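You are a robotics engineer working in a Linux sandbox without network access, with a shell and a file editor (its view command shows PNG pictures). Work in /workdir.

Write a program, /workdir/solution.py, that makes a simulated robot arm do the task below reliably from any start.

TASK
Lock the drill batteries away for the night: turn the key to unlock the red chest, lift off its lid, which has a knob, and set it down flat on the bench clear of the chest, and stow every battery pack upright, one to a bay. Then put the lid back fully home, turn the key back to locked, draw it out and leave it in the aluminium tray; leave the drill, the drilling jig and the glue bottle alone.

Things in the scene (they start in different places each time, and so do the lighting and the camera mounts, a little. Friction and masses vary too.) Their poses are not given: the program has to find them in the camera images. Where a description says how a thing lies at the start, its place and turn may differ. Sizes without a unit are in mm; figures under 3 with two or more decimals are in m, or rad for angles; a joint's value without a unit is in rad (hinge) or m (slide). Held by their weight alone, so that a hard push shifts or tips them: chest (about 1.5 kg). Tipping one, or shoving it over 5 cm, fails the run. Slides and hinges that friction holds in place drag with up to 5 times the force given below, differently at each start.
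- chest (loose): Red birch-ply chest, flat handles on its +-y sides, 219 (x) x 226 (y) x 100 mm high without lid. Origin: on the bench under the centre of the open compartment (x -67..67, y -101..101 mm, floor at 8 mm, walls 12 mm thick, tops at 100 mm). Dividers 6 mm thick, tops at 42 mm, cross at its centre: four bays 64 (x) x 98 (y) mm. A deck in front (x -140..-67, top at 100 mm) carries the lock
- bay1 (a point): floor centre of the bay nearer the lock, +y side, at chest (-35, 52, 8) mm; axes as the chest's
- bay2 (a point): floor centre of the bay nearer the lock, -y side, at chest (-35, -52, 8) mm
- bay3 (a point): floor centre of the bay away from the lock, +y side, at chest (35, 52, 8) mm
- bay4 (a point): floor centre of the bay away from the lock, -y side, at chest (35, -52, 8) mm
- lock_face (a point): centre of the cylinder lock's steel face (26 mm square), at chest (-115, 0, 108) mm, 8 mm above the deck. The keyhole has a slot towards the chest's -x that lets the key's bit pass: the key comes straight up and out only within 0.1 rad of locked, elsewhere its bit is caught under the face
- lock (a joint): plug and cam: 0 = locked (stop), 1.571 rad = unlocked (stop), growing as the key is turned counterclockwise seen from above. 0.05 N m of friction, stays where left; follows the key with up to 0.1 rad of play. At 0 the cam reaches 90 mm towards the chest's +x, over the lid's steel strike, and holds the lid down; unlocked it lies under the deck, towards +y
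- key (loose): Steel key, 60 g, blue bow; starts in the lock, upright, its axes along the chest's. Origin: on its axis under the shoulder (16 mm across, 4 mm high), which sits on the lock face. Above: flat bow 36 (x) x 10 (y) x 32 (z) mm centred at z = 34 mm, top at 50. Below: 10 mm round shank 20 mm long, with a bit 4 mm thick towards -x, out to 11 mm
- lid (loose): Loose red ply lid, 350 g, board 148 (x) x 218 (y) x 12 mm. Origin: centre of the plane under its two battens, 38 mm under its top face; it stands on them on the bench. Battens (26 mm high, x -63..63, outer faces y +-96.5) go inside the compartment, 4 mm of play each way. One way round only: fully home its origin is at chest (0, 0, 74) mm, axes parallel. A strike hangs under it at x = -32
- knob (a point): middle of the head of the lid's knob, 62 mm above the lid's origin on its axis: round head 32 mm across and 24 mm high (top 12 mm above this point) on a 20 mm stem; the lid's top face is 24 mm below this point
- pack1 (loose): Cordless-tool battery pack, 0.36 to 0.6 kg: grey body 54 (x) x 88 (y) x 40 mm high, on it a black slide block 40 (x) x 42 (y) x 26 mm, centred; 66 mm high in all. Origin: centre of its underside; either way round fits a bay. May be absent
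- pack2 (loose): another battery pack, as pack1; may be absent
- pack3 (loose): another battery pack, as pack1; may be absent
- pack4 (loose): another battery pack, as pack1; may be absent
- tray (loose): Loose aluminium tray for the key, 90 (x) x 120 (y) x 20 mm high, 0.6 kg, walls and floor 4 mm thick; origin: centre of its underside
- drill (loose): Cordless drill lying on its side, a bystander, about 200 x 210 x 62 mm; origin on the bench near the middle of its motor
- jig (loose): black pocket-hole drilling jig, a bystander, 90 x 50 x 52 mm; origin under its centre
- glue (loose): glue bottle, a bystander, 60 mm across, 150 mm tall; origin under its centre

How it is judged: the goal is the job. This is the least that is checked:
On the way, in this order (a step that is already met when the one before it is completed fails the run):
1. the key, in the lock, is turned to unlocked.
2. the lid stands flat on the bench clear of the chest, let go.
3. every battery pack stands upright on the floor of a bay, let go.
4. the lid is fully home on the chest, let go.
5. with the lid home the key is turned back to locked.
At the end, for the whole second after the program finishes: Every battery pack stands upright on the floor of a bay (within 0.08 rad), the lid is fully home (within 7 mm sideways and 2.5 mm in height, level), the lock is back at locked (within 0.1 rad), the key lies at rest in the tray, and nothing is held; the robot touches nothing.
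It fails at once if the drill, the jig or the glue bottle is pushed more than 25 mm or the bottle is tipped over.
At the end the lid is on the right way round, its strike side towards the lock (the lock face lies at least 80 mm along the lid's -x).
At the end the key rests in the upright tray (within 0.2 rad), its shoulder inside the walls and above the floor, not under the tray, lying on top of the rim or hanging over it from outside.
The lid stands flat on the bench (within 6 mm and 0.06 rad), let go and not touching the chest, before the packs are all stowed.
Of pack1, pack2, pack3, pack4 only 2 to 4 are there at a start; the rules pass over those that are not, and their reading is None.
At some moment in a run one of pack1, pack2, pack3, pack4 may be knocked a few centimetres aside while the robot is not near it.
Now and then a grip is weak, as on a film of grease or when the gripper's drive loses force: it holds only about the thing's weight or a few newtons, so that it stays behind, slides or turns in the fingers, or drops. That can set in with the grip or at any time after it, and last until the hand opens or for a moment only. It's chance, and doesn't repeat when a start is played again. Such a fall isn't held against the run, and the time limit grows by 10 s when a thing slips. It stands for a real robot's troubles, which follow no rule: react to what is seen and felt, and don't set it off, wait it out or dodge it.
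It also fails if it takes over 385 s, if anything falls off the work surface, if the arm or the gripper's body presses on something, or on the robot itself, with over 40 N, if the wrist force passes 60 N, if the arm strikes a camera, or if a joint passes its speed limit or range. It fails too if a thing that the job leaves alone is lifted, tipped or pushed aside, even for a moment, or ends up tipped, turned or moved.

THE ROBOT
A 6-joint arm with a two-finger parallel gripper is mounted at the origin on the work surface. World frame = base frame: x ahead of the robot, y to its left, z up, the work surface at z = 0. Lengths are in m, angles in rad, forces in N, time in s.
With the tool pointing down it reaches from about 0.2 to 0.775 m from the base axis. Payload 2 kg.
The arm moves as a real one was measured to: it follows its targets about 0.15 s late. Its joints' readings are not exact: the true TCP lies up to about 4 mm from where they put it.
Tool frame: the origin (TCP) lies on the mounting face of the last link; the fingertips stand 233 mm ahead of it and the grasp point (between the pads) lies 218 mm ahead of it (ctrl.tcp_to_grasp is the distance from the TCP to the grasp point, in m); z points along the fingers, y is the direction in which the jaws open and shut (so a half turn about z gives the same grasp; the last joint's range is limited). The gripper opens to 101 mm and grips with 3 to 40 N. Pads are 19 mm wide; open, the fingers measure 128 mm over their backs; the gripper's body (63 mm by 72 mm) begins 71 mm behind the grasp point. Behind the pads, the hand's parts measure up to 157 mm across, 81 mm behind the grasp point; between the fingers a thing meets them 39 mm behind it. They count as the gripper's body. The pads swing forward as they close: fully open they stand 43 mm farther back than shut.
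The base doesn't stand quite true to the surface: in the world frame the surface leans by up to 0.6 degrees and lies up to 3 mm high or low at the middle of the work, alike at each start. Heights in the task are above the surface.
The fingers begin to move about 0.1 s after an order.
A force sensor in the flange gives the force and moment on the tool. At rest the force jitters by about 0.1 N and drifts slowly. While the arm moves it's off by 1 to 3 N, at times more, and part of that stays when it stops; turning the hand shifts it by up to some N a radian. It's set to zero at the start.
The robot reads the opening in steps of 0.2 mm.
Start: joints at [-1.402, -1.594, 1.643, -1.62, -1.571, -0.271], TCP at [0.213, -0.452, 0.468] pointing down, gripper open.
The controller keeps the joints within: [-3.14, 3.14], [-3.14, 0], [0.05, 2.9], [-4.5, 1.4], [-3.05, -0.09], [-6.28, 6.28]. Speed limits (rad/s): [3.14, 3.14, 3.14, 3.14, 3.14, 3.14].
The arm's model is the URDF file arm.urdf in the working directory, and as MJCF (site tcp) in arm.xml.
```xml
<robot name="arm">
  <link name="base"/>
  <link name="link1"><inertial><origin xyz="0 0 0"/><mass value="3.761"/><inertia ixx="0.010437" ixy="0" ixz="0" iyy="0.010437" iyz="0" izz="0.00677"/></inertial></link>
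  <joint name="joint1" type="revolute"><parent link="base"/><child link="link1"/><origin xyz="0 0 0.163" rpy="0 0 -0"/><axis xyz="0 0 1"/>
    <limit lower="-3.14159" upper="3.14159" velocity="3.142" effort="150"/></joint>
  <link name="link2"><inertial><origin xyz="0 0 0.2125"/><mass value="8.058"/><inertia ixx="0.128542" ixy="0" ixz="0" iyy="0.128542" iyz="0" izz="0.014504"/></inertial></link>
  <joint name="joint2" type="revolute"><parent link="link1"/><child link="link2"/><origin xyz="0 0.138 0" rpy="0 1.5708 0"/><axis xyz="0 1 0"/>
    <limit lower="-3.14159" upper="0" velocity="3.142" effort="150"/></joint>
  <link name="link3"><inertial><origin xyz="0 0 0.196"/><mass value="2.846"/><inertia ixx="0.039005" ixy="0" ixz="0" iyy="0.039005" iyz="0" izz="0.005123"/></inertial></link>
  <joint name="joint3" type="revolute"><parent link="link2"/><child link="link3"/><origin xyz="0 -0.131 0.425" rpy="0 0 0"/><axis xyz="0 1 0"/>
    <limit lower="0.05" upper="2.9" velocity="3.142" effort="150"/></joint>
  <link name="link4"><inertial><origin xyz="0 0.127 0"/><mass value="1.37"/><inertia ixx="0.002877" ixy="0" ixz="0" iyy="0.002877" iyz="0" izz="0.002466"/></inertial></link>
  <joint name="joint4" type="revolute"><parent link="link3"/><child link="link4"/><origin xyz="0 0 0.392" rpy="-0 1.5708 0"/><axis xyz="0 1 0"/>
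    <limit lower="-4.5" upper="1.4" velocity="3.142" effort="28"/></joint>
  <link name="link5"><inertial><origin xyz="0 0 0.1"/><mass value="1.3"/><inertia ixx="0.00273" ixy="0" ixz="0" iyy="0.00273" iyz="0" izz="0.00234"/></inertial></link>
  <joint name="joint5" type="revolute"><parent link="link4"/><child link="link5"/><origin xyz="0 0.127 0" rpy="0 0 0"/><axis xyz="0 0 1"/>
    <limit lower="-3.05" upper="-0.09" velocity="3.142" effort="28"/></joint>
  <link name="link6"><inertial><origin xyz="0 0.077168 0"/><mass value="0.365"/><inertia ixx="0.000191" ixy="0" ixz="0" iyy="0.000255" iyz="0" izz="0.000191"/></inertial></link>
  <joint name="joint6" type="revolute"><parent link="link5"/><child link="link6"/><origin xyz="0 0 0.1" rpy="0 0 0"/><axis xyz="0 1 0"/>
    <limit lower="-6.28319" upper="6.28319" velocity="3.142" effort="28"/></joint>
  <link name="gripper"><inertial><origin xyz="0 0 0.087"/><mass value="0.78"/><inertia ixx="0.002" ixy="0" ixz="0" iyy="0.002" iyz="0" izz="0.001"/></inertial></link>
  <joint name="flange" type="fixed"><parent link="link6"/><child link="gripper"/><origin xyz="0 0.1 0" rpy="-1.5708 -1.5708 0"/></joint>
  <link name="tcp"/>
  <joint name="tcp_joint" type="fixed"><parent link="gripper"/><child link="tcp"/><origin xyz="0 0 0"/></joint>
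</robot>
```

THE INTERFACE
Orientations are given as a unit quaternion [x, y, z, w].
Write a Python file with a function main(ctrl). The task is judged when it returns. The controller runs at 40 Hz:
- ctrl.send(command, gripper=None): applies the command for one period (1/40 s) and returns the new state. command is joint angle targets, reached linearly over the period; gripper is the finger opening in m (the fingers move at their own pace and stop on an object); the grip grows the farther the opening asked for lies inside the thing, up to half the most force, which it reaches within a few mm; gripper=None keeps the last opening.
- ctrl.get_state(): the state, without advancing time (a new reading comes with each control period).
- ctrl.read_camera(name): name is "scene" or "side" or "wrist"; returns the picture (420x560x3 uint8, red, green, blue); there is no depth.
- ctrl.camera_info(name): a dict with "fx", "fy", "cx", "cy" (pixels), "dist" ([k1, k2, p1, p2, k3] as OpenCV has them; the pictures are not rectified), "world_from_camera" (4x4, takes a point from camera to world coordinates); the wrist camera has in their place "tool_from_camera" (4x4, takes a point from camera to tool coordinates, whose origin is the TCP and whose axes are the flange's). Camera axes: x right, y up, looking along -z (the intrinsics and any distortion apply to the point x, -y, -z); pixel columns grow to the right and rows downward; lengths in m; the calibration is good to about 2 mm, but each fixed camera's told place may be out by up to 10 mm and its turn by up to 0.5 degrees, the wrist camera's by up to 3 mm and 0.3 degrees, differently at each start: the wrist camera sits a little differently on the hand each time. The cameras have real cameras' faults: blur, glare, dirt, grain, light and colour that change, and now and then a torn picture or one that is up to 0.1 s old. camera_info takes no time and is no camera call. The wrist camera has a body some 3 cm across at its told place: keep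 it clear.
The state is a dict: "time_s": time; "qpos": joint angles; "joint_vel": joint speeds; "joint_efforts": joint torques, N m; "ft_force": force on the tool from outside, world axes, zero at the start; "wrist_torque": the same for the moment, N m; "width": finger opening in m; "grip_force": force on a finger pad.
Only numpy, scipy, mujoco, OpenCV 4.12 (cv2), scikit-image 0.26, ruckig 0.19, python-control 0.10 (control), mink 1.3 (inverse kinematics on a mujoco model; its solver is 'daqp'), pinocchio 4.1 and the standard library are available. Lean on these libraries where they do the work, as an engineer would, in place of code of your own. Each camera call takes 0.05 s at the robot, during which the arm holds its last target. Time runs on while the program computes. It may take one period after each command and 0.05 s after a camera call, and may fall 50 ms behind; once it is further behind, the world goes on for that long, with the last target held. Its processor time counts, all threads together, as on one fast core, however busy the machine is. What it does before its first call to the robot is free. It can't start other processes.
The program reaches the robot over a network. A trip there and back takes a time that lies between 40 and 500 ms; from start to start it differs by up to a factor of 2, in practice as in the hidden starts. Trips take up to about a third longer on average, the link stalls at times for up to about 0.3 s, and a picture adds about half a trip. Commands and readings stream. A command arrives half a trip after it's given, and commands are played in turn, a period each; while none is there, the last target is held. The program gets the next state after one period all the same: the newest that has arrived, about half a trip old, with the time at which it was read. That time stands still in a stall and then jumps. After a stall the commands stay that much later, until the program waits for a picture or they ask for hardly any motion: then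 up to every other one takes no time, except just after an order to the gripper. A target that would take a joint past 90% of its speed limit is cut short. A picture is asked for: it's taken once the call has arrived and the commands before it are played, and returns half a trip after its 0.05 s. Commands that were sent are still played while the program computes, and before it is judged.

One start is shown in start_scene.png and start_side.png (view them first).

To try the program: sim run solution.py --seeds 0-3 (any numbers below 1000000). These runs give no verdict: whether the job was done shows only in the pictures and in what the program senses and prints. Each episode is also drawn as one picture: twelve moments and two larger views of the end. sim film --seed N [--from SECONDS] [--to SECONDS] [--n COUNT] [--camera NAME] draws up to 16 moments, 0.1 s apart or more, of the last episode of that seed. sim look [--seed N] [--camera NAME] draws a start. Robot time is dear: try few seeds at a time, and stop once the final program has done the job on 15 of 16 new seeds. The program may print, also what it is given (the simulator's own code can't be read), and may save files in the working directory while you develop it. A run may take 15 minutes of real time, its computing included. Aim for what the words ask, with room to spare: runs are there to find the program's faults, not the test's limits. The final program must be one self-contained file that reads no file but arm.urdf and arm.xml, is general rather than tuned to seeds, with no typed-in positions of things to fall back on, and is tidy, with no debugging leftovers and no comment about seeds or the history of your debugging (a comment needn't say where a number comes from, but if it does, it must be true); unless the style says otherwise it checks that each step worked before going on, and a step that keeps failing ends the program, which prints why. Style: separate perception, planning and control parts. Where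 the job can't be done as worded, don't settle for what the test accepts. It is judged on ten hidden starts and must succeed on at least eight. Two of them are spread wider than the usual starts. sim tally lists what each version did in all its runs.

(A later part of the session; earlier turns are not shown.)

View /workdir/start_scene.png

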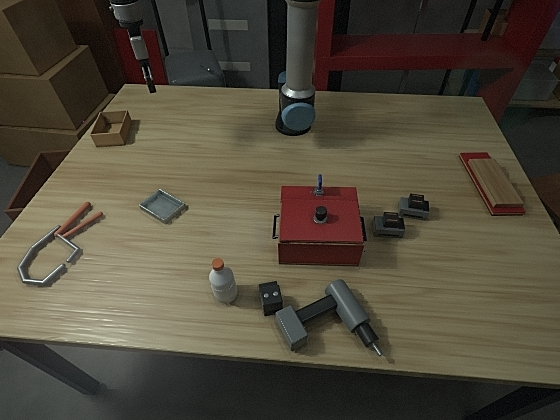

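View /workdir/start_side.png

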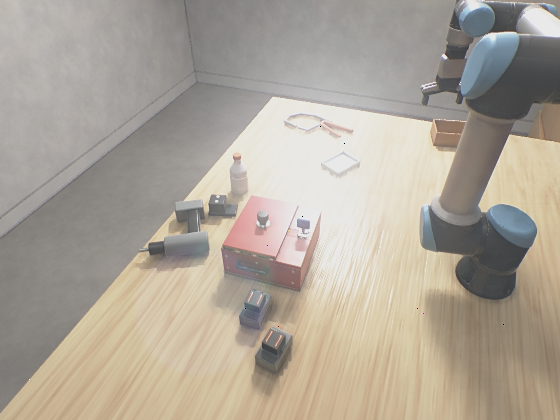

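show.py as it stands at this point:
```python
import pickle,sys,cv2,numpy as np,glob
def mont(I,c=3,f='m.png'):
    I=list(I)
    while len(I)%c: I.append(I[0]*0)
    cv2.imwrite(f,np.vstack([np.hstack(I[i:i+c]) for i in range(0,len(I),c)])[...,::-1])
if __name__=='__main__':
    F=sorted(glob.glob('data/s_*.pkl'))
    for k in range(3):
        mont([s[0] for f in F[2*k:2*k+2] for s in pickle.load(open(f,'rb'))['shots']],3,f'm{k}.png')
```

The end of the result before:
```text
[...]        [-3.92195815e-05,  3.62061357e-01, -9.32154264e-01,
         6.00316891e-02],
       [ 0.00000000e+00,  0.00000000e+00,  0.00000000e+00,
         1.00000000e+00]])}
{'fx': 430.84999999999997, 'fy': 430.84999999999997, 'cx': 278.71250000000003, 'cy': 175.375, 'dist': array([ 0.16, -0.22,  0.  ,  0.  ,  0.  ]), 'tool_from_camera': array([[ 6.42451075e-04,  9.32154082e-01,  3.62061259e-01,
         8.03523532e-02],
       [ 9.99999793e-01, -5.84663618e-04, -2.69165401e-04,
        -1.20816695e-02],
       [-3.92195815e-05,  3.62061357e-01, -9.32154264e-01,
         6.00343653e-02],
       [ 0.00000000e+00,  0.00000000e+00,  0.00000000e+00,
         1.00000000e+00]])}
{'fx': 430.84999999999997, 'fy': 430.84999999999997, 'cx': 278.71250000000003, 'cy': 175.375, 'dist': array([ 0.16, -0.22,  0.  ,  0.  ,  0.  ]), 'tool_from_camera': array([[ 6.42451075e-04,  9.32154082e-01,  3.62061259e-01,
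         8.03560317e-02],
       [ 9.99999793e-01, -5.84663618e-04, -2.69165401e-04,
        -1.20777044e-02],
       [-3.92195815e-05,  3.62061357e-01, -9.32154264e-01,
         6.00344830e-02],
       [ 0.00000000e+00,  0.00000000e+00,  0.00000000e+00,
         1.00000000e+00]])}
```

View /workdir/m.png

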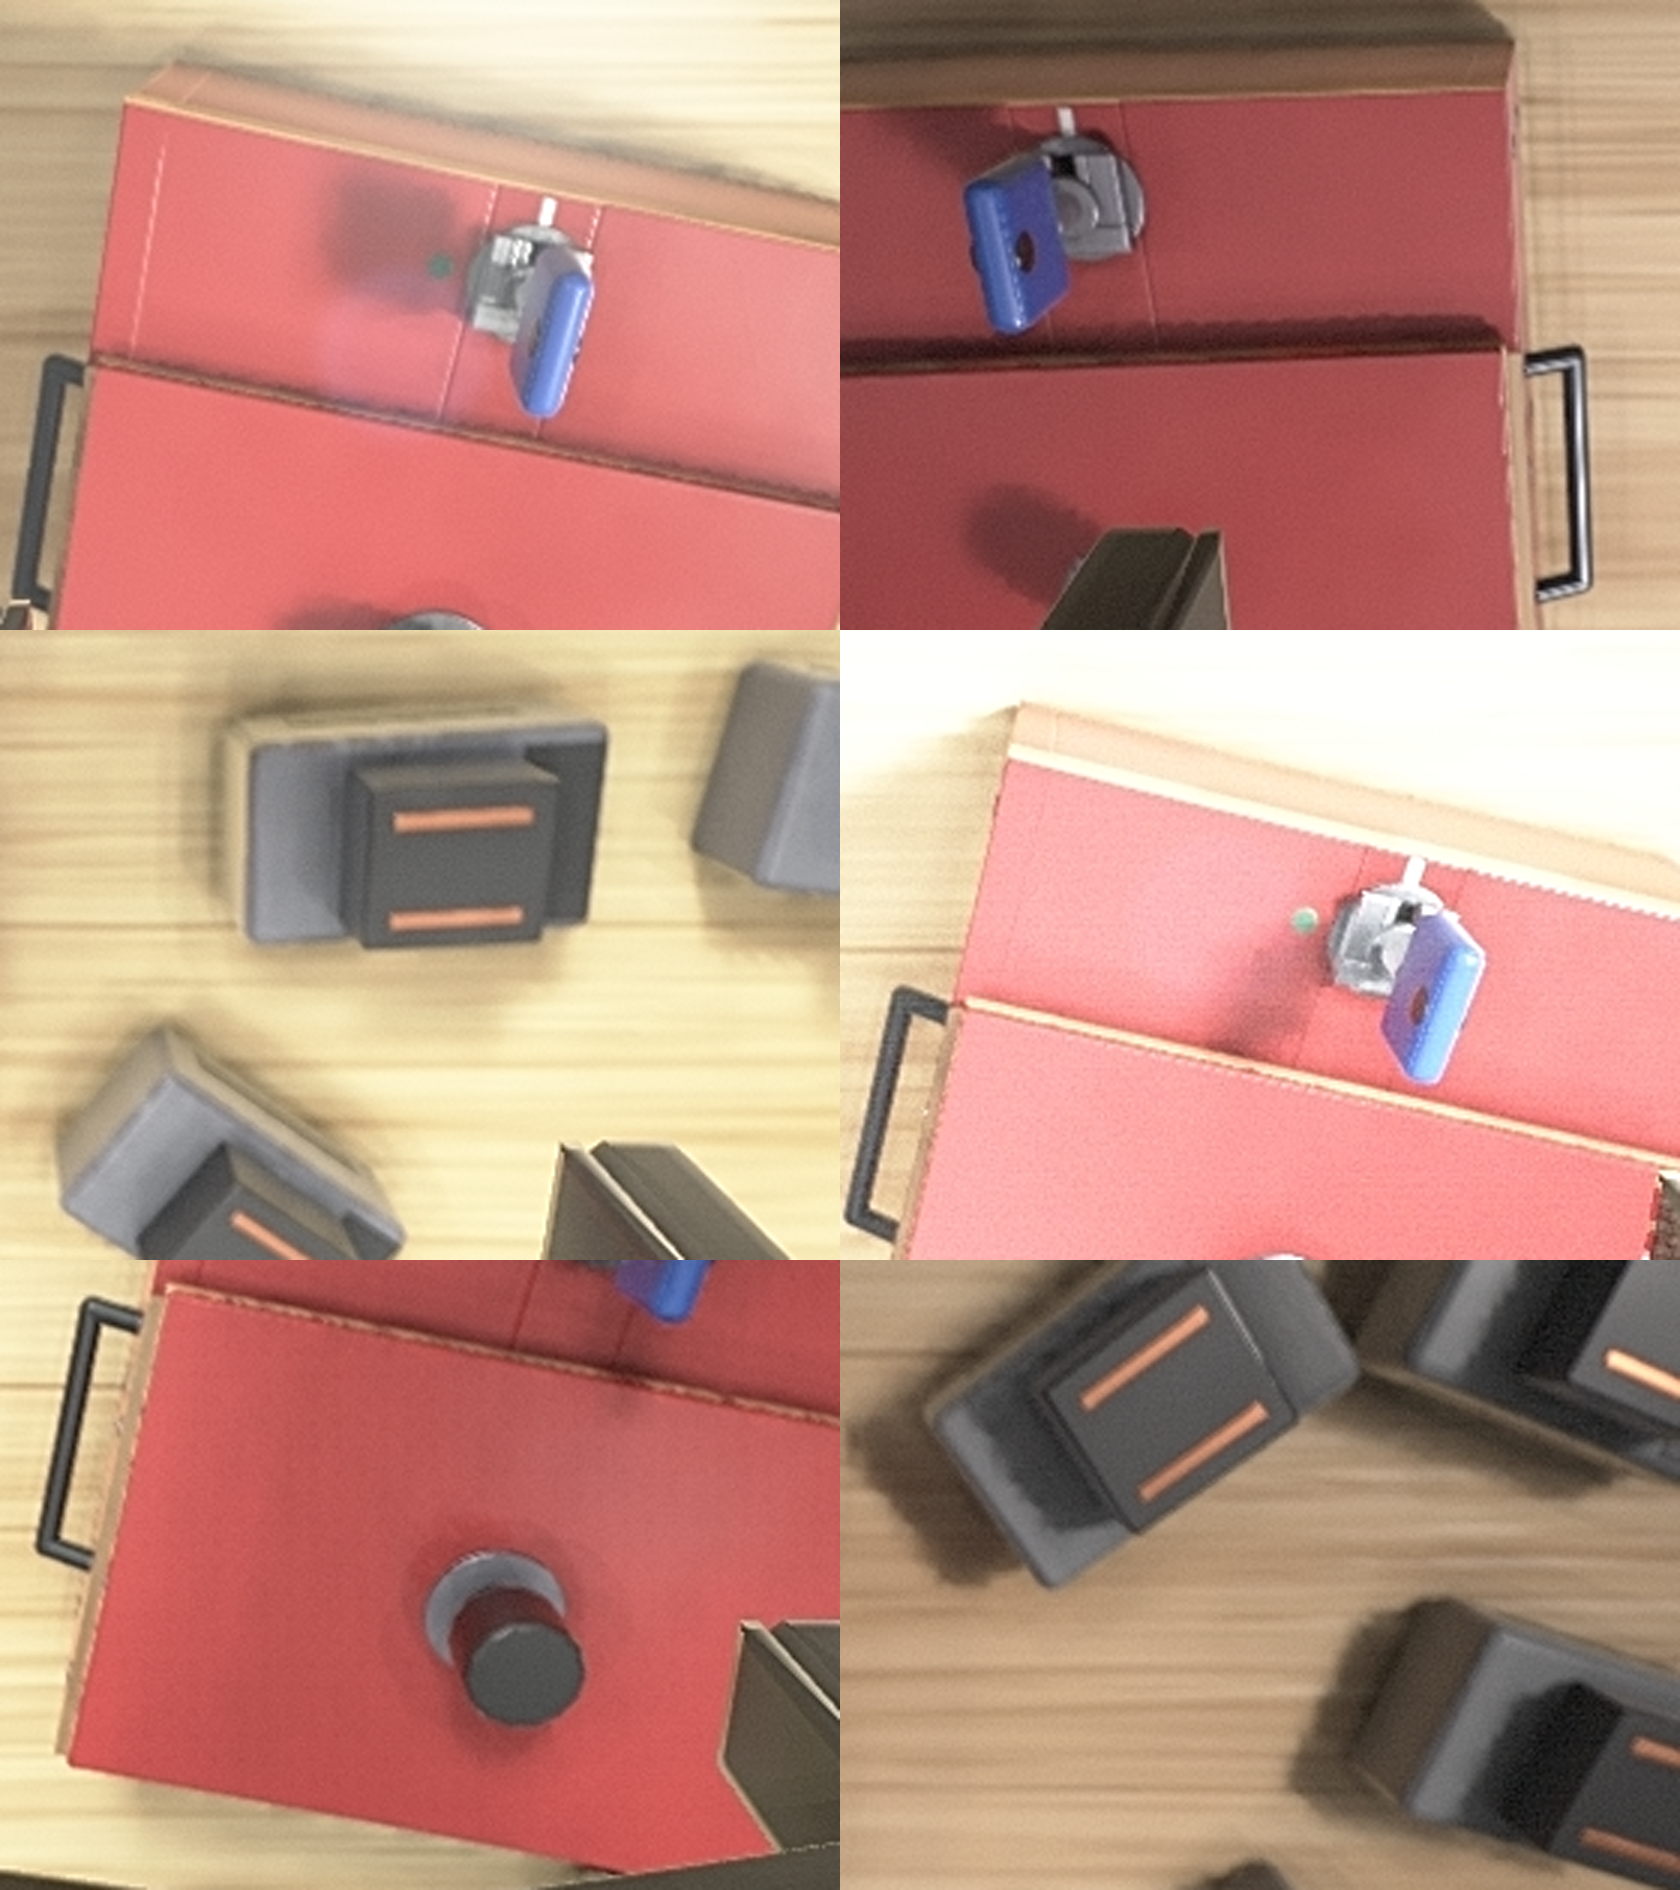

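```bash
cd /workdir; mkdir -p src; cat > src/a_base.py <<'E'
"""Lock the drill batteries away: unlock the chest, stow the packs, close it, leave the key in the tray.

The parts, in order: geometry, perception, planning, control, the job.
Units are m, rad, N and s; a "frame" is a 4x4 matrix from a thing's coordinates to the world's.
"""
import itertools
from dataclasses import dataclass
from functools import cached_property

import cv2
import mujoco
import numpy as np
from scipy.spatial.transform import Rotation

cv2.setNumThreads(1)


class Failure(Exception):
    """A step did not work; the text says why."""


# ======================================================================================
# Geometry
# ======================================================================================

UP = np.array([0.0, 0.0, 1.0])

# Points of the things, in their own coordinates.
CHEST_TOP = 0.100
DIVIDER_TOP = 0.042
BAYS = [np.array([x, y, 0.008]) for x in (0.035, -0.035) for y in (-0.052, 0.052)]
LOCK_FACE = np.array([-0.115, 0.0, 0.108])
LID_HOME = np.array([0.0, 0.0, 0.074])
LID_TOP = 0.038
KNOB = np.array([0.0, 0.0, 0.062])
BOW = np.array([0.0, 0.0, 0.034])
PACK_TOP = 0.066
TRAY_TOP = 0.020
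TRAY_FLOOR = 0.004
GLUE_TOP = 0.150
UNLOCKED = np.pi / 2

# The hand.
FINGERTIP = 0.233
GRASP_POINT = 0.218
FULL_OPENING = 0.101
FINGER_LINK = 0.055


def frame(position=(0, 0, 0), yaw=0.0):
    T = np.eye(4)
    T[:2, :2] = [[np.cos(yaw), -np.sin(yaw)], [np.sin(yaw), np.cos(yaw)]]
    T[:3, 3] = position
    return T


def turned(rotvec, position=(0, 0, 0)):
    T = frame(position)
    T[:3, :3] = cv2.Rodrigues(np.asarray(rotvec, float))[0]
    return T


def nudged(T, step):
    """T shifted by step[:3] and turned about its own origin by step[3:], in the outer axes."""
    out = turned(step[3:], T[:3, 3] + step[:3])
    out[:3, :3] = out[:3, :3] @ T[:3, :3]
    return out


def apply(T, points):
    return np.asarray(points, float) @ T[:3, :3].T + T[:3, 3]


def inverse(T):
    return np.linalg.inv(T)


def yaw_of(T):
    return np.arctan2(T[1, 0] - T[0, 1], T[0, 0] + T[1, 1])


def tilt_of(T):
    return np.arccos(np.clip(T[2, 2], -1, 1))


def wrap(angle, period=2 * np.pi):
    return (angle + period / 2) % period - period / 2


def gap(a, b):
    """Horizontal distance between two points."""
    return np.hypot(a[0] - b[0], a[1] - b[1])


def box(x, y, z):
    """Lower and upper corner of a box given in mm; a single number means plus and minus that."""
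    spans = [(-s, s) if np.isscalar(s) else s for s in (x, y, z)]
    return np.array(spans, float).T / 1000


def corners(bounds):
    return np.array(list(itertools.product(*bounds.T)))


def pad_setback(opening):
    """How much farther back than shut the pads stand at an opening: they swing on a circle."""
    shut = 0.058
    swing = np.arcsin(min(np.sin(shut) + max(opening, 0) / 2 / FINGER_LINK, 1))
    return FINGER_LINK * (np.cos(shut) - np.cos(swing))


E
cat > src/b_perc.py <<'E'
# ======================================================================================
# Perception
# ======================================================================================

# Colour mixes (of red, green, blue) that make one material stand out.
MIXES = {"red": (1, -2, 1), "blue": (-0.5, -0.5, 1), "orange": (1, 0, -1), "grey": (-1, 0, 1),
         "light": (1 / 3, 1 / 3, 1 / 3), "warm": (1, 0, 0)}


class Camera:
    """Lens and mount of a camera; the mount is a frame in the tool (wrist) or the world (fixed)."""

    def __init__(self, info):
        self.focal = np.array([info["fx"], info["fy"]])
        self.centre = np.array([info["cx"], info["cy"]])
        self.dist = np.array(info["dist"], float)
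        told = info["tool_from_camera"] if "tool_from_camera" in info else info["world_from_camera"]
        self.mount = np.array(told, float) @ np.diag([1.0, -1, -1, 1])

    def pixels(self, points):
        """Pixels of points in camera coordinates, and whether the lens model holds there."""
        xy = points[..., :2] / np.maximum(points[..., 2:], 1e-3)
        r2 = (xy ** 2).sum(-1, keepdims=True)
        k1, k2, p1, p2, k3 = self.dist
        r = np.minimum(r2, 1.0)
        x, y = xy[..., :1], xy[..., 1:]
        bent = xy * (1 + r * (k1 + r * (k2 + r * k3)))
        if p1 or p2:
            bent += np.concatenate([2 * p1 * x * y + p2 * (r2 + 2 * x * x),
                                    p1 * (r2 + 2 * y * y) + 2 * p2 * x * y], -1)
        return bent * self.focal + self.centre, points[..., 2] > 0.02


class View:
    """One picture with the place it was taken from. A wrist view knows what the hand hides."""

    def __init__(self, image, camera, carrier=np.eye(4), opening=None):
        self.image, self.camera, self.carrier, self.opening = image, camera, carrier, opening

    @property
    def frame(self):
        return self.carrier @ self.camera.mount

    def project(self, points):
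        return self.camera.pixels(apply(inverse(self.frame), points))

    @cached_property
    def colour(self):
        return cv2.GaussianBlur(self.image.astype(np.float32), (0, 0), 0.8)

    @cached_property
    def clear(self):
        """1 where the picture shows the scene, 0 on the hand and the picture's border."""
        mask = np.zeros(self.image.shape[:2], np.uint8)
        mask[3:-3, 3:-3] = 1
        if self.opening is not None:
            half, tip = 500 * self.opening, 1000 * (FINGERTIP - pad_setback(self.opening))
            finger = corners(box(12, (half - 3, half + 17), (tip - 42, tip + 4)))
            link = np.vstack([corners(box(17, (half - 3, half + 30), (tip - 50, tip - 42))),
                              corners(box(20, (0, 45), (120, 140)))])
            body = corners(box(36, 80, (100, 125)))
            for part in (finger, link, body):
                for side in (1, -1):
                    uv, _ = self.camera.pixels(apply(inverse(self.camera.mount), part * [1, side, 1]))
                    cv2.fillConvexPoly(mask, cv2.convexHull(uv.astype(np.int32)), 0)
        return mask

    def shows(self, points):
        uv, ahead = self.project(points)
        col, row = np.clip(uv, 0, np.array(self.clear.shape[::-1]) - 1).astype(int).T
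        return ahead & (self.clear[row, col].T > 0)


class Grid:
    """A map of a horizontal rectangle: columns run along x, rows along y."""

    def __init__(self, low, high, cell):
        self.low, self.cell = np.array(low[:2], float), cell
        self.xy = np.stack(np.meshgrid(np.arange(low[0], high[0], cell),
                                       np.arange(low[1], high[1], cell)), -1)

    @classmethod
    def around(cls, centre, radius, cell):
        return cls(np.array(centre[:2]) - radius, np.array(centre[:2]) + radius, cell)

    def rectify(self, view, height):
        """The view's colours as they would lie on the plane at this height, and where it has any."""
        T = inverse(view.frame).astype(np.float32)
        points = self.xy.astype(np.float32) @ T[:3, :2].T + (T[:3, 2] * np.float32(height) + T[:3, 3])
        uv, ahead = view.camera.pixels(points)
        uv = np.clip(uv, -9, 9999).astype(np.float32)
        seen = (cv2.remap(view.clear, uv, None, cv2.INTER_NEAREST) > 0) & ahead
        return cv2.remap(view.colour, uv, None, cv2.INTER_LINEAR), seen

    def average(self, views, height, measure):
        """Mean over the views of measure(colours), and where any view sees the plane."""
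        total = count = 0
        for view in views:
            colours, seen = self.rectify(view, height)
            total, count = total + measure(colours) * seen, count + seen
        return (total / np.maximum(count, 1)).astype(np.float32), count > 0

    def stencil(self, radius, yaw):
        """Coordinates, in a thing turned by yaw, of the cells of a square patch around it."""
        n = int(radius / self.cell)
        x, y = np.meshgrid(*[np.arange(-n, n + 1) * self.cell] * 2)
        return np.cos(yaw) * x + np.sin(yaw) * y, np.cos(yaw) * y - np.sin(yaw) * x

    def inside(self, x, y, half_x, half_y):
        """A soft-edged mask of a rectangle, for a stencil's coordinates."""
        depth = np.minimum(half_x - np.abs(x), half_y - np.abs(y))
        return np.clip(depth / self.cell + 0.5, 0, 1).astype(np.float32)

    def peaks(self, scores, yaws, least, apart, most):
        """The best (score, xy, yaw) in a stack of score maps, one map to a yaw."""
        best, which = np.max(scores, 0), np.argmax(scores, 0)
        found = []
        while len(found) < most and best.max() > least:
            row, col = np.unravel_index(best.argmax(), best.shape)
            found.append((float(best[row, col]), self.xy[row, col], yaws[which[row, col]]))
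            cv2.circle(best, (int(col), int(row)), int(apart / self.cell), -1e9, -1)
        return found


def mix(colours, name):
    return colours @ np.array(MIXES[name], np.float32)


def tint(colours, name):
    """A colour mix as a share of the brightness."""
    return mix(colours, name) / (mix(colours, "light") + 12)


def redness(colours):
    return np.clip((tint(colours, "red") - 0.08) / 0.17, 0, 1) * (tint(colours, "orange") > 0.1)


def blueness(colours):
    return np.clip((tint(colours, "blue") - 0.12) / 0.2, 0, 1)


def mean_under(image, kernel):
    return cv2.filter2D(image, -1, kernel / kernel.sum(), borderType=cv2.BORDER_CONSTANT)


# ---- edge models ---------------------------------------------------------------------

class Shape:
    """A thing as points along its edges, and as solid boxes that can hide them."""

    def __init__(self, *solids):
        self.solids = solids
        self.rows = []

    def edge(self, a, b, outward, normal, colour=None, weight=1.0, outline=False, spacing=0.005):
        """An edge of a face that has more of `colour` than what lies beside it (None: any contrast).

        An outline edge counts only while the face beyond it is turned away from the camera."""
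        a, b = np.array(a, float), np.array(b, float)
        length = np.linalg.norm(b - a)
        count = max(1, round(length / spacing))
        for share in (np.arange(count) + 0.5) / count:
            self.rows.append(np.concatenate([a + share * (b - a), (b - a) / length, outward, normal,
                                             MIXES.get(colour, (0, 0, 0)), [weight, outline]]))
        return self

    def face(self, bounds, axis=2, side=1, inward=False, **look):
        """The four edges of one face of a box; inward if the face surrounds them, like a rim."""
        unit = np.eye(3)
        for across, along in itertools.permutations([k for k in range(3) if k != axis]):
            for end in (0, 1):
                a = np.zeros(3)
                a[axis], a[across], a[along] = bounds[side, axis], bounds[end, across], bounds[0, along]
                b = a + unit[along] * (bounds[1, along] - bounds[0, along])
                outward = unit[across] * (2 * end - 1) * (-1 if inward else 1)
                self.edge(a, b, outward, unit[axis] * (2 * side - 1), **look)
        return self

    def faces(self, bounds, **look):
        for axis, side in itertools.product(range(3), (0, 1)):
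            self.face(bounds, axis, side, **look)
        return self

    def disc(self, radius, height, **look):
        ring = [np.array([np.cos(a), np.sin(a), 0]) for a in np.linspace(0, 2 * np.pi, 25)]
        for a, b in zip(ring, ring[1:]):
            self.edge(a * radius + UP * height, b * radius + UP * height, (a + b) / 2, UP, **look)
        return self

    @cached_property
    def table(self):
        return np.array(self.rows)

    def hides(self, T, eye, points):
        """Which world points the solids, placed at T, hide from the eye."""
        local = inverse(T)
        start = apply(local, points)
        ray = apply(local, eye) - start
        ray[np.abs(ray) < 1e-9] = 1e-9
        hidden = np.zeros(len(points), bool)
        for low, high in self.solids:
            t = np.stack([(low + 3e-4 - start) / ray, (high - 3e-4 - start) / ray])
            enter, leave = t.min(0).max(1), t.max(0).min(1)
            hidden |= (enter < leave) & (leave > 0) & (enter < 1)
        return hidden


def chest_shape():
    walls = [box((-140, -67), 113, (0, 100)), box((67, 79), 113, (0, 100)),
             box(67, (101, 113), (0, 100)), box(67, (-113, -101), (0, 100))]
    shape = Shape(*walls)
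    shape.edge((-0.140, -0.11, CHEST_TOP), (-0.140, 0.11, CHEST_TOP), (-1, 0, 0), UP, "red")
    for side in (1, -1):
        shape.edge((-0.138, 0.113 * side, CHEST_TOP), (-0.081, 0.113 * side, CHEST_TOP),
                   (0, side, 0), UP, "red", spacing=0.0025)
    return shape


def lid_shape():
    board = box(74, 109, (26, 38))
    shape = Shape(board, box(14, 14, (38, 73)))
    return shape.face(board, colour="red").disc(0.0155, 0.074, weight=0.5)


def key_shape():
    bow = box(17.5, 4.5, (18.5, 49.5))
    return Shape(bow).faces(bow, colour="blue", outline=True, spacing=0.003)


def pack_shape():
    body, block = box(26.5, 43.5, (0.5, 39.5)), box(19.7, 20.7, (40, 65.7))
    shape = Shape(body, block).face(body, weight=0.4).face(block, weight=0.4)
    for x in (-11, 11):
        shape.face(box((x - 2, x + 2), 15, (66, 66.5)), colour="orange", spacing=0.002)
    return shape


def tray_shape():
    shape = Shape().face(box(45, 60, (0, 20)), colour="grey")
    return shape.face(box(45, 60, (0, 20)), weight=0.5).face(box(41, 56, (0, 20)), weight=0.5)


CHEST, LID, KEY, PACK, TRAY = chest_shape(), lid_shape(), key_shape(), pack_shape(), tray_shape()

# How far a fit may be expected to move a thing: x, y, z, and turns about x, y, z.
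LEVEL = np.array([0.02, 0.02, 0.01, 0.004, 0.004, 0.3])
ON_PLANE = np.array([0.02, 0.02, 0.0002, 0.001, 0.001, 0.3])
FREE = np.array([0.02, 0.02, 0.02, 0.3, 0.3, 0.3])
MOUNT_SLACK = np.array([0.003, 0.003, 0.003, 0.005, 0.005, 0.005])


@dataclass
class Fit:
    """A thing's frame, and the share of its edge points in view that the pictures bear out."""
    shape: Shape
    frame: np.ndarray
    slack: np.ndarray
    support: float = 0.0
    points: int = 0


def match_edges(view, shape, T, hiders, reach):
    """Look up to `reach` pixels across each visible edge point for the edge in the picture.

    Returns the points (world), their normals in the picture, offsets, weights and trust (0..1)."""
    table = shape.table
    eye = view.frame[:3, 3]
    points = apply(T, table[:, :3])
    along, outward, normal = (table[:, k:k + 3] @ T[:3, :3].T for k in (3, 6, 9))
    sight = eye - points
    sight /= np.linalg.norm(sight, axis=1, keepdims=True)
    use = ((normal * sight).sum(1) > 0.1) & ((table[:, 16] == 0) | ((outward * sight).sum(1) < 0.1))
    use &= view.shows(points)
    for other, where in [(shape, T), *hiders]:
        use &= ~other.hides(where, eye, points)
    if use.sum() < 3:
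        return None
    points, along, outward, table = points[use], along[use], outward[use], table[use]
    uv, ahead, beside = view.project(np.stack([points, points + 1e-3 * along, points + 1e-3 * outward]))[0]
    tangent = ahead - uv
    tangent /= np.linalg.norm(tangent, axis=1, keepdims=True) + 1e-9
    across = tangent[:, ::-1] * [1, -1]
    across *= np.sign(((beside - uv) * across).sum(1, keepdims=True))
    steps = np.arange(-reach - 2, reach + 3)
    line = uv[:, None] + steps[:, None] * across[:, None]
    profile = sum(cv2.remap(view.colour, (line + k * tangent[:, None]).astype(np.float32), None,
                            cv2.INTER_LINEAR, borderMode=cv2.BORDER_REPLICATE) for k in (-1.5, 0, 1.5)) / 3
    fall = (profile[:, :-2] - profile[:, 2:]) / 2
    mixes = table[:, 12:15]
    strength = np.where(mixes.any(1)[:, None], np.einsum("nsc,nc->ns", fall, mixes),
                        np.linalg.norm(fall, axis=2))
    before, middle, after = strength[:, :-2], strength[:, 1:-1], strength[:, 2:]
    offsets = steps[2:-2]
    merit = np.where((middle >= before) & (middle >= after), middle, 0)
    merit = merit * np.exp(-0.5 * (offsets / (0.6 * reach)) ** 2)
    at = np.arange(len(points)), merit.argmax(1)
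    bend = np.minimum(before[at] - 2 * middle[at] + after[at], -1e-6)
    offset = offsets[at[1]] + np.clip(0.5 * (before[at] - after[at]) / bend, -0.5, 0.5)
    noise = 1.0 + 0.015 * profile.mean((1, 2))
    trust = np.clip(middle[at] / noise - 0.7, 0, 1) * (merit[at] > 0)
    return points, across, offset, table[:, 15], trust


def fit_shapes(fits, views, hiders=(), reaches=(10, 7, 5, 3, 3, 2), calibrate=False):
    """Move the fits' frames until their edges lie on the pictures' (robust Gauss-Newton).

    With `calibrate` the mount of the views' camera is adjusted along with them."""
    slack = np.concatenate([f.slack for f in fits] + [MOUNT_SLACK] * calibrate)
    moved = np.zeros(len(slack))
    for reach in reaches:
        jacobians, offsets, weights = [], [], []
        for k, fit in enumerate(fits):
            others = [(f.shape, f.frame) for f in fits if f is not fit] + list(hiders)
            agreed = total = 0.0
            fit.points = 0
            for view in views:
                match = match_edges(view, fit.shape, fit.frame, others, reach)
                if match is None:
                    continue
                points, across, offset, weight, trust = match
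                uv = view.project(points[None] + np.vstack([np.zeros(3), 1e-4 * np.eye(3)])[:, None])[0]
                slope = ((uv[1:] - uv[0]) * across).sum(2).T / 1e-4
                J = np.zeros((len(points), len(slack)))
                J[:, 6 * k:6 * k + 6] = np.hstack([slope, np.cross(points - fit.frame[:3, 3], slope)])
                if calibrate:
                    R = view.carrier[:3, :3]
                    J[:, -6:] = -np.hstack([slope @ R, np.cross(points - view.frame[:3, 3], slope) @ R])
                jacobians.append(J)
                offsets.append(offset)
                weights.append(weight * trust)
                agreed += (weight * trust * (np.abs(offset) < 1.3)).sum()
                total += weight.sum()
                fit.points += len(points)
            fit.support = agreed / max(total, 1e-9)
        if not jacobians:
            break
        J, offset, weight = np.vstack(jacobians), np.concatenate(offsets), np.concatenate(weights)
        step = np.zeros(len(slack))
        for scale in np.array([1.0, 0.5, 0.25, 0.25]) * reach:
            w = 0.3 * weight / (1 + ((offset - J @ step) / scale) ** 2)
            step = np.linalg.solve(J.T @ (w[:, None] * J) + np.diag(slack ** -2.0),
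                                   J.T @ (w * offset) - moved / slack ** 2)
        moved += step
        for k, fit in enumerate(fits):
            fit.frame = nudged(fit.frame, step[6 * k:6 * k + 6])
        if calibrate:
            views[0].camera.mount = nudged(views[0].camera.mount, step[-6:])
    return fits


def fit_shape(shape, guess, slack, views, hiders=(), **options):
    return fit_shapes([Fit(shape, guess, slack)], views, hiders, **options)[0]


# ---- finding things without a first guess --------------------------------------------

BENCH = ((0.0, -0.72), (0.92, 0.72))


def find_chest(views):
    """The closed chest: a red rectangle of its size with the blue key at one end."""
    grid = Grid(*BENCH, 0.005)
    red, _ = grid.average(views, CHEST_TOP + 0.006, redness)
    blue, _ = grid.average(views, LOCK_FACE[2] + BOW[2], blueness)
    yaws = np.radians(np.arange(0, 360, 6))
    scores = []
    for yaw in yaws:
        x, y = grid.stencil(0.21, yaw)
        top = grid.inside(x + 0.0305, y, 0.1095, 0.113)
        surround = grid.inside(x + 0.0305, y, 0.135, 0.138) - top
        key = grid.inside(x - LOCK_FACE[0], y, 0.022, 0.015)
        scores.append(mean_under(red, top) - mean_under(red, surround) + mean_under(blue, key))
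    found = grid.peaks(scores, yaws, 0.45, 0.2, 1)
    if not found:
        raise Failure("the chest is not to be seen")
    _, xy, yaw = found[0]
    return frame([*xy, 0], yaw)


def find_pack_tops(view, grid, height):
    """(score, frame) of packs whose tops lie near this height: two orange strips on black."""
    colours, seen = grid.rectify(view, height)
    warm, orange = np.sqrt(mix(colours, "warm") + 4), tint(colours, "orange")
    yaws = np.radians(np.arange(0, 180, 12))
    border = int(0.027 / grid.cell)
    padded = cv2.copyMakeBorder(warm, *[border] * 4, cv2.BORDER_REPLICATE)
    scores = []
    for yaw in yaws:
        x, y = grid.stencil(0.027, yaw)
        top = grid.inside(x, y, 0.018, 0.019)
        strips = cv2.GaussianBlur(grid.inside(np.abs(x) - 0.011, y, 0.002, 0.015), (0, 0), 0.001 / grid.cell)
        pattern = top * (strips - (top * strips).sum() / top.sum())
        spread = np.sqrt(np.maximum(mean_under(warm ** 2, top) - mean_under(warm, top) ** 2, 0) + 0.05)
        pattern /= np.sqrt((pattern ** 2).sum() * top.sum())
        scores.append(cv2.filter2D(warm, -1, pattern) / spread * (cv2.filter2D(orange, -1, pattern) > 0.02))
    whole = cv2.erode(seen.astype(np.uint8), np.ones((border, border), np.uint8))
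    return [(score, frame([*xy, height - PACK_TOP], yaw))
            for score, xy, yaw in grid.peaks(np.array(scores) * whole, yaws, 0.5, 0.04, 8)]


E
cat > lib.py <<'E'
import pickle,glob,sys,time,os
exec(open('/workdir/src/a_base.py').read()+open('/workdir/src/b_perc.py').read())
from show import mont
np.set_printoptions(precision=4,suppress=True,linewidth=160)
def draw(view,fits,hiders=(),S=2,crop=None):
    im=view.image.copy(); im[view.clear==0]=im[view.clear==0]//2+np.array([0,60,0],np.uint8)
    im=cv2.resize(im,None,fx=S,fy=S,interpolation=cv2.INTER_CUBIC)
    for f in fits:
        m=match_edges(view,f.shape,f.frame,[(g.shape,g.frame) for g in fits if g is not f]+list(hiders),3)
        if m is None: continue
        uv=view.project(m[0])[0]
        for p,o,t in zip(uv,m[2],m[4]):
            cv2.circle(im,tuple(((p+.5)*S*16-8).astype(int).tolist()),16,(0,255,0) if abs(o)<1.3 and t>.5 else (0,255,255) if t>.5 else (255,0,255),-1,cv2.LINE_AA,4)
    return im
def ps(T): return np.r_[T[:3,3]*1000,yaw_of(T),tilt_of(T)].round(3)
E
cat > t1.py <<'E'
from lib import *
I=[]
for f in sorted(glob.glob('data/s_*.pkl')):
    r=pickle.load(open(f,'rb')); cam=Camera(r['info']['wrist']); V=[View(s[0],cam,s[1],s[2]) for s in r['shots']]
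    t=time.time(); C=find_chest(V[:3]); t1=time.time()
    C2=find_chest([View(r[n],Camera(r['info'][n])) for n in ('scene','side')])
    fits=[Fit(CHEST,C,LEVEL),Fit(LID,C@frame(LID_HOME),LEVEL),Fit(KEY,C@frame(LOCK_FACE),LEVEL)]
    m0=cam.mount.copy()
    fit_shapes(fits,V); fit_shapes(fits,V,calibrate=True); t2=time.time()
    print(f,ps(C),ps(C2),round(t1-t,2),round(t2-t1,2),(cam.mount-m0)[:3,3]*1000)
    for x in fits: print('  ',ps(x.frame),ps(inverse(fits[0].frame)@x.frame),round(x.support,2))
    for v in V:
        t=time.time(); P=find_pack_tops(v,Grid((.15,-.1),(.85,.6),.002),.066); t=time.time()-t
        for s,T in P:
            x=fit_shape(PACK,T,ON_PLANE,[v],reaches=(4,3,2)); print('     pack',round(s,2),ps(x.frame),round(x.support,2),round(t,2))
            if v is V[3]: fits.append(x)
    I+=[draw(V[3],fits),draw(V[4],fits)]
mont(I[:6],2,'m0.png');mont(I[6:],2,'m1.png')
E
OMP_NUM_THREADS=1 python t1.py
```

View /workdir/m1.png

```text
data/s_1173712.pkl [585.     40.      0.     -0.209   0.   ] [590.     45.      0.     -0.209   0.   ] 0.58 0.61 [ 3.6391 -0.8359  0.6739]
   [582.806  40.6    -0.363  -0.2     0.002] [ 0.  0.  0. -0.  0.] 0.92
   [584.806  39.616  72.464  -0.203   0.001] [ 2.185 -0.412 72.827 -0.003  0.002] 0.99
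   [467.286  63.706 106.97   -0.179   0.   ] [-117.764   -0.088  107.381    0.021    0.002] 0.68
     pack 0.79 [368.085 319.319   0.001  -0.042   0.   ] 0.8 0.3
     pack 0.57 [523.894 405.661  -0.002   2.555   0.   ] 0.31 0.3
data/s_1188327.pkl [ 595.    -115.       0.      -0.209    0.   ] [ 590.    -110.       0.      -0.209    0.   ] 0.51 0.62 [2.0609 1.6995 0.8207]
   [ 592.858 -106.687   -0.845   -0.154    0.001] [ 0. -0.  0. -0.  0.] 1.0
   [ 594.604 -107.008   72.519   -0.155    0.   ] [ 1.776  0.039 73.364 -0.001  0.001] 1.0
   [480.64  -89.344 104.446  -0.181   0.   ] [-113.549    0.04   105.293   -0.027    0.002] 0.64
     pack 0.76 [378.41  229.442   0.      2.591   0.   ] 0.81 0.29
     pack 0.78 [377.794 230.1     0.001   2.579   0.   ] 0.71 0.29
     pack 0.76 [382.606 345.497  -0.      0.129   0.   ] 0.74 0.29
     pack 0.77 [553.918 371.609   0.007   2.528   0.   ] 0.65 0.29
     pack 0.61 [395.67  213.883   0.002   2.597   0.   ] 0.5 0.29
data/s_1192016.pkl [570.    -65.      0.      0.419   0.   ] [ 585. -110.    0.    0.    0.] 0.48 0.61 [1.2723 0.3365 0.9447]
   [ 580.415 -102.424    0.193    0.045    0.001] [ 0.  0.  0. -0.  0.] 0.46
   [582.031 -72.1    71.757   0.039   0.   ] [ 2.931 30.161 71.591 -0.006  0.001] 0.59
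   [ 463.669 -107.266  106.112    0.049    0.001] [-116.914    0.324  105.843    0.004    0.   ] 0.48
data/s_1202431.pkl [585.     30.      0.     -0.733   0.   ] [600.     75.      0.     -0.314   0.   ] 0.49 0.6 [ 0.1624 -1.4514  0.4798]
   [588.961  33.564  -4.511  -0.688   0.   ] [-0.  0.  0. -0.  0.] 0.11
   [609.014  54.264  68.454  -0.243   0.   ] [ 2.366 28.724 72.965  0.444  0.   ] 0.7
   [499.553 105.765 103.261  -0.202   0.001] [-114.907   -0.946  107.782    0.486    0.001] 0.69
     pack 0.81 [363.055 322.65   -0.002   0.375   0.   ] 0.64 0.29
     pack 0.63 [581.13  341.017   0.002   0.649   0.   ] 0.64 0.29
data/s_1215098.pkl [555.    110.      0.     -0.209   0.   ] [545.    110.      0.     -0.209   0.   ] 0.48 0.6 [ 2.4662 -1.3868  0.2775]
   [550.383 108.802  -1.93   -0.205   0.002] [0. 0. 0. 0. 0.] 0.92
   [552.453 108.161  70.722  -0.207   0.001] [ 2.155 -0.039 72.652 -0.001  0.003] 0.95
   [436.217 131.812 105.275  -0.174   0.   ] [-116.462   -0.498  107.203    0.032    0.002] 0.6
     pack 0.87 [347.721 254.356   0.003   0.844   0.   ] 0.88 0.3
     pack 0.85 [347.27  255.361  -0.001   0.846   0.   ] 0.85 0.3
     pack 0.77 [482.162 375.218   0.004   0.059   0.   ] 0.69 0.3
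     pack 0.55 [575.836 348.958  -0.      2.498   0.   ] 0.41 0.3
data/s_1216535.pkl [555.    125.      0.     -0.105   0.   ] [560.    120.      0.     -0.105   0.   ] 0.47 0.61 [-0.1959 -2.8005  0.0892]
   [558.512 124.905  -1.189  -0.105   0.004] [ 0. -0.  0. -0.  0.] 0.93
   [560.602 124.635  71.991  -0.106   0.001] [ 2.12   0.222 73.179 -0.     0.003] 0.97
   [442.269 137.421 108.127  -0.101   0.   ] [-116.895    0.612  109.335    0.004    0.003] 0.61
     pack 0.77 [423.389 337.301   0.001   0.644   0.   ] 0.83 0.29
     pack 0.78 [424.469 338.459   0.004   0.645   0.   ] 0.35 0.29
```

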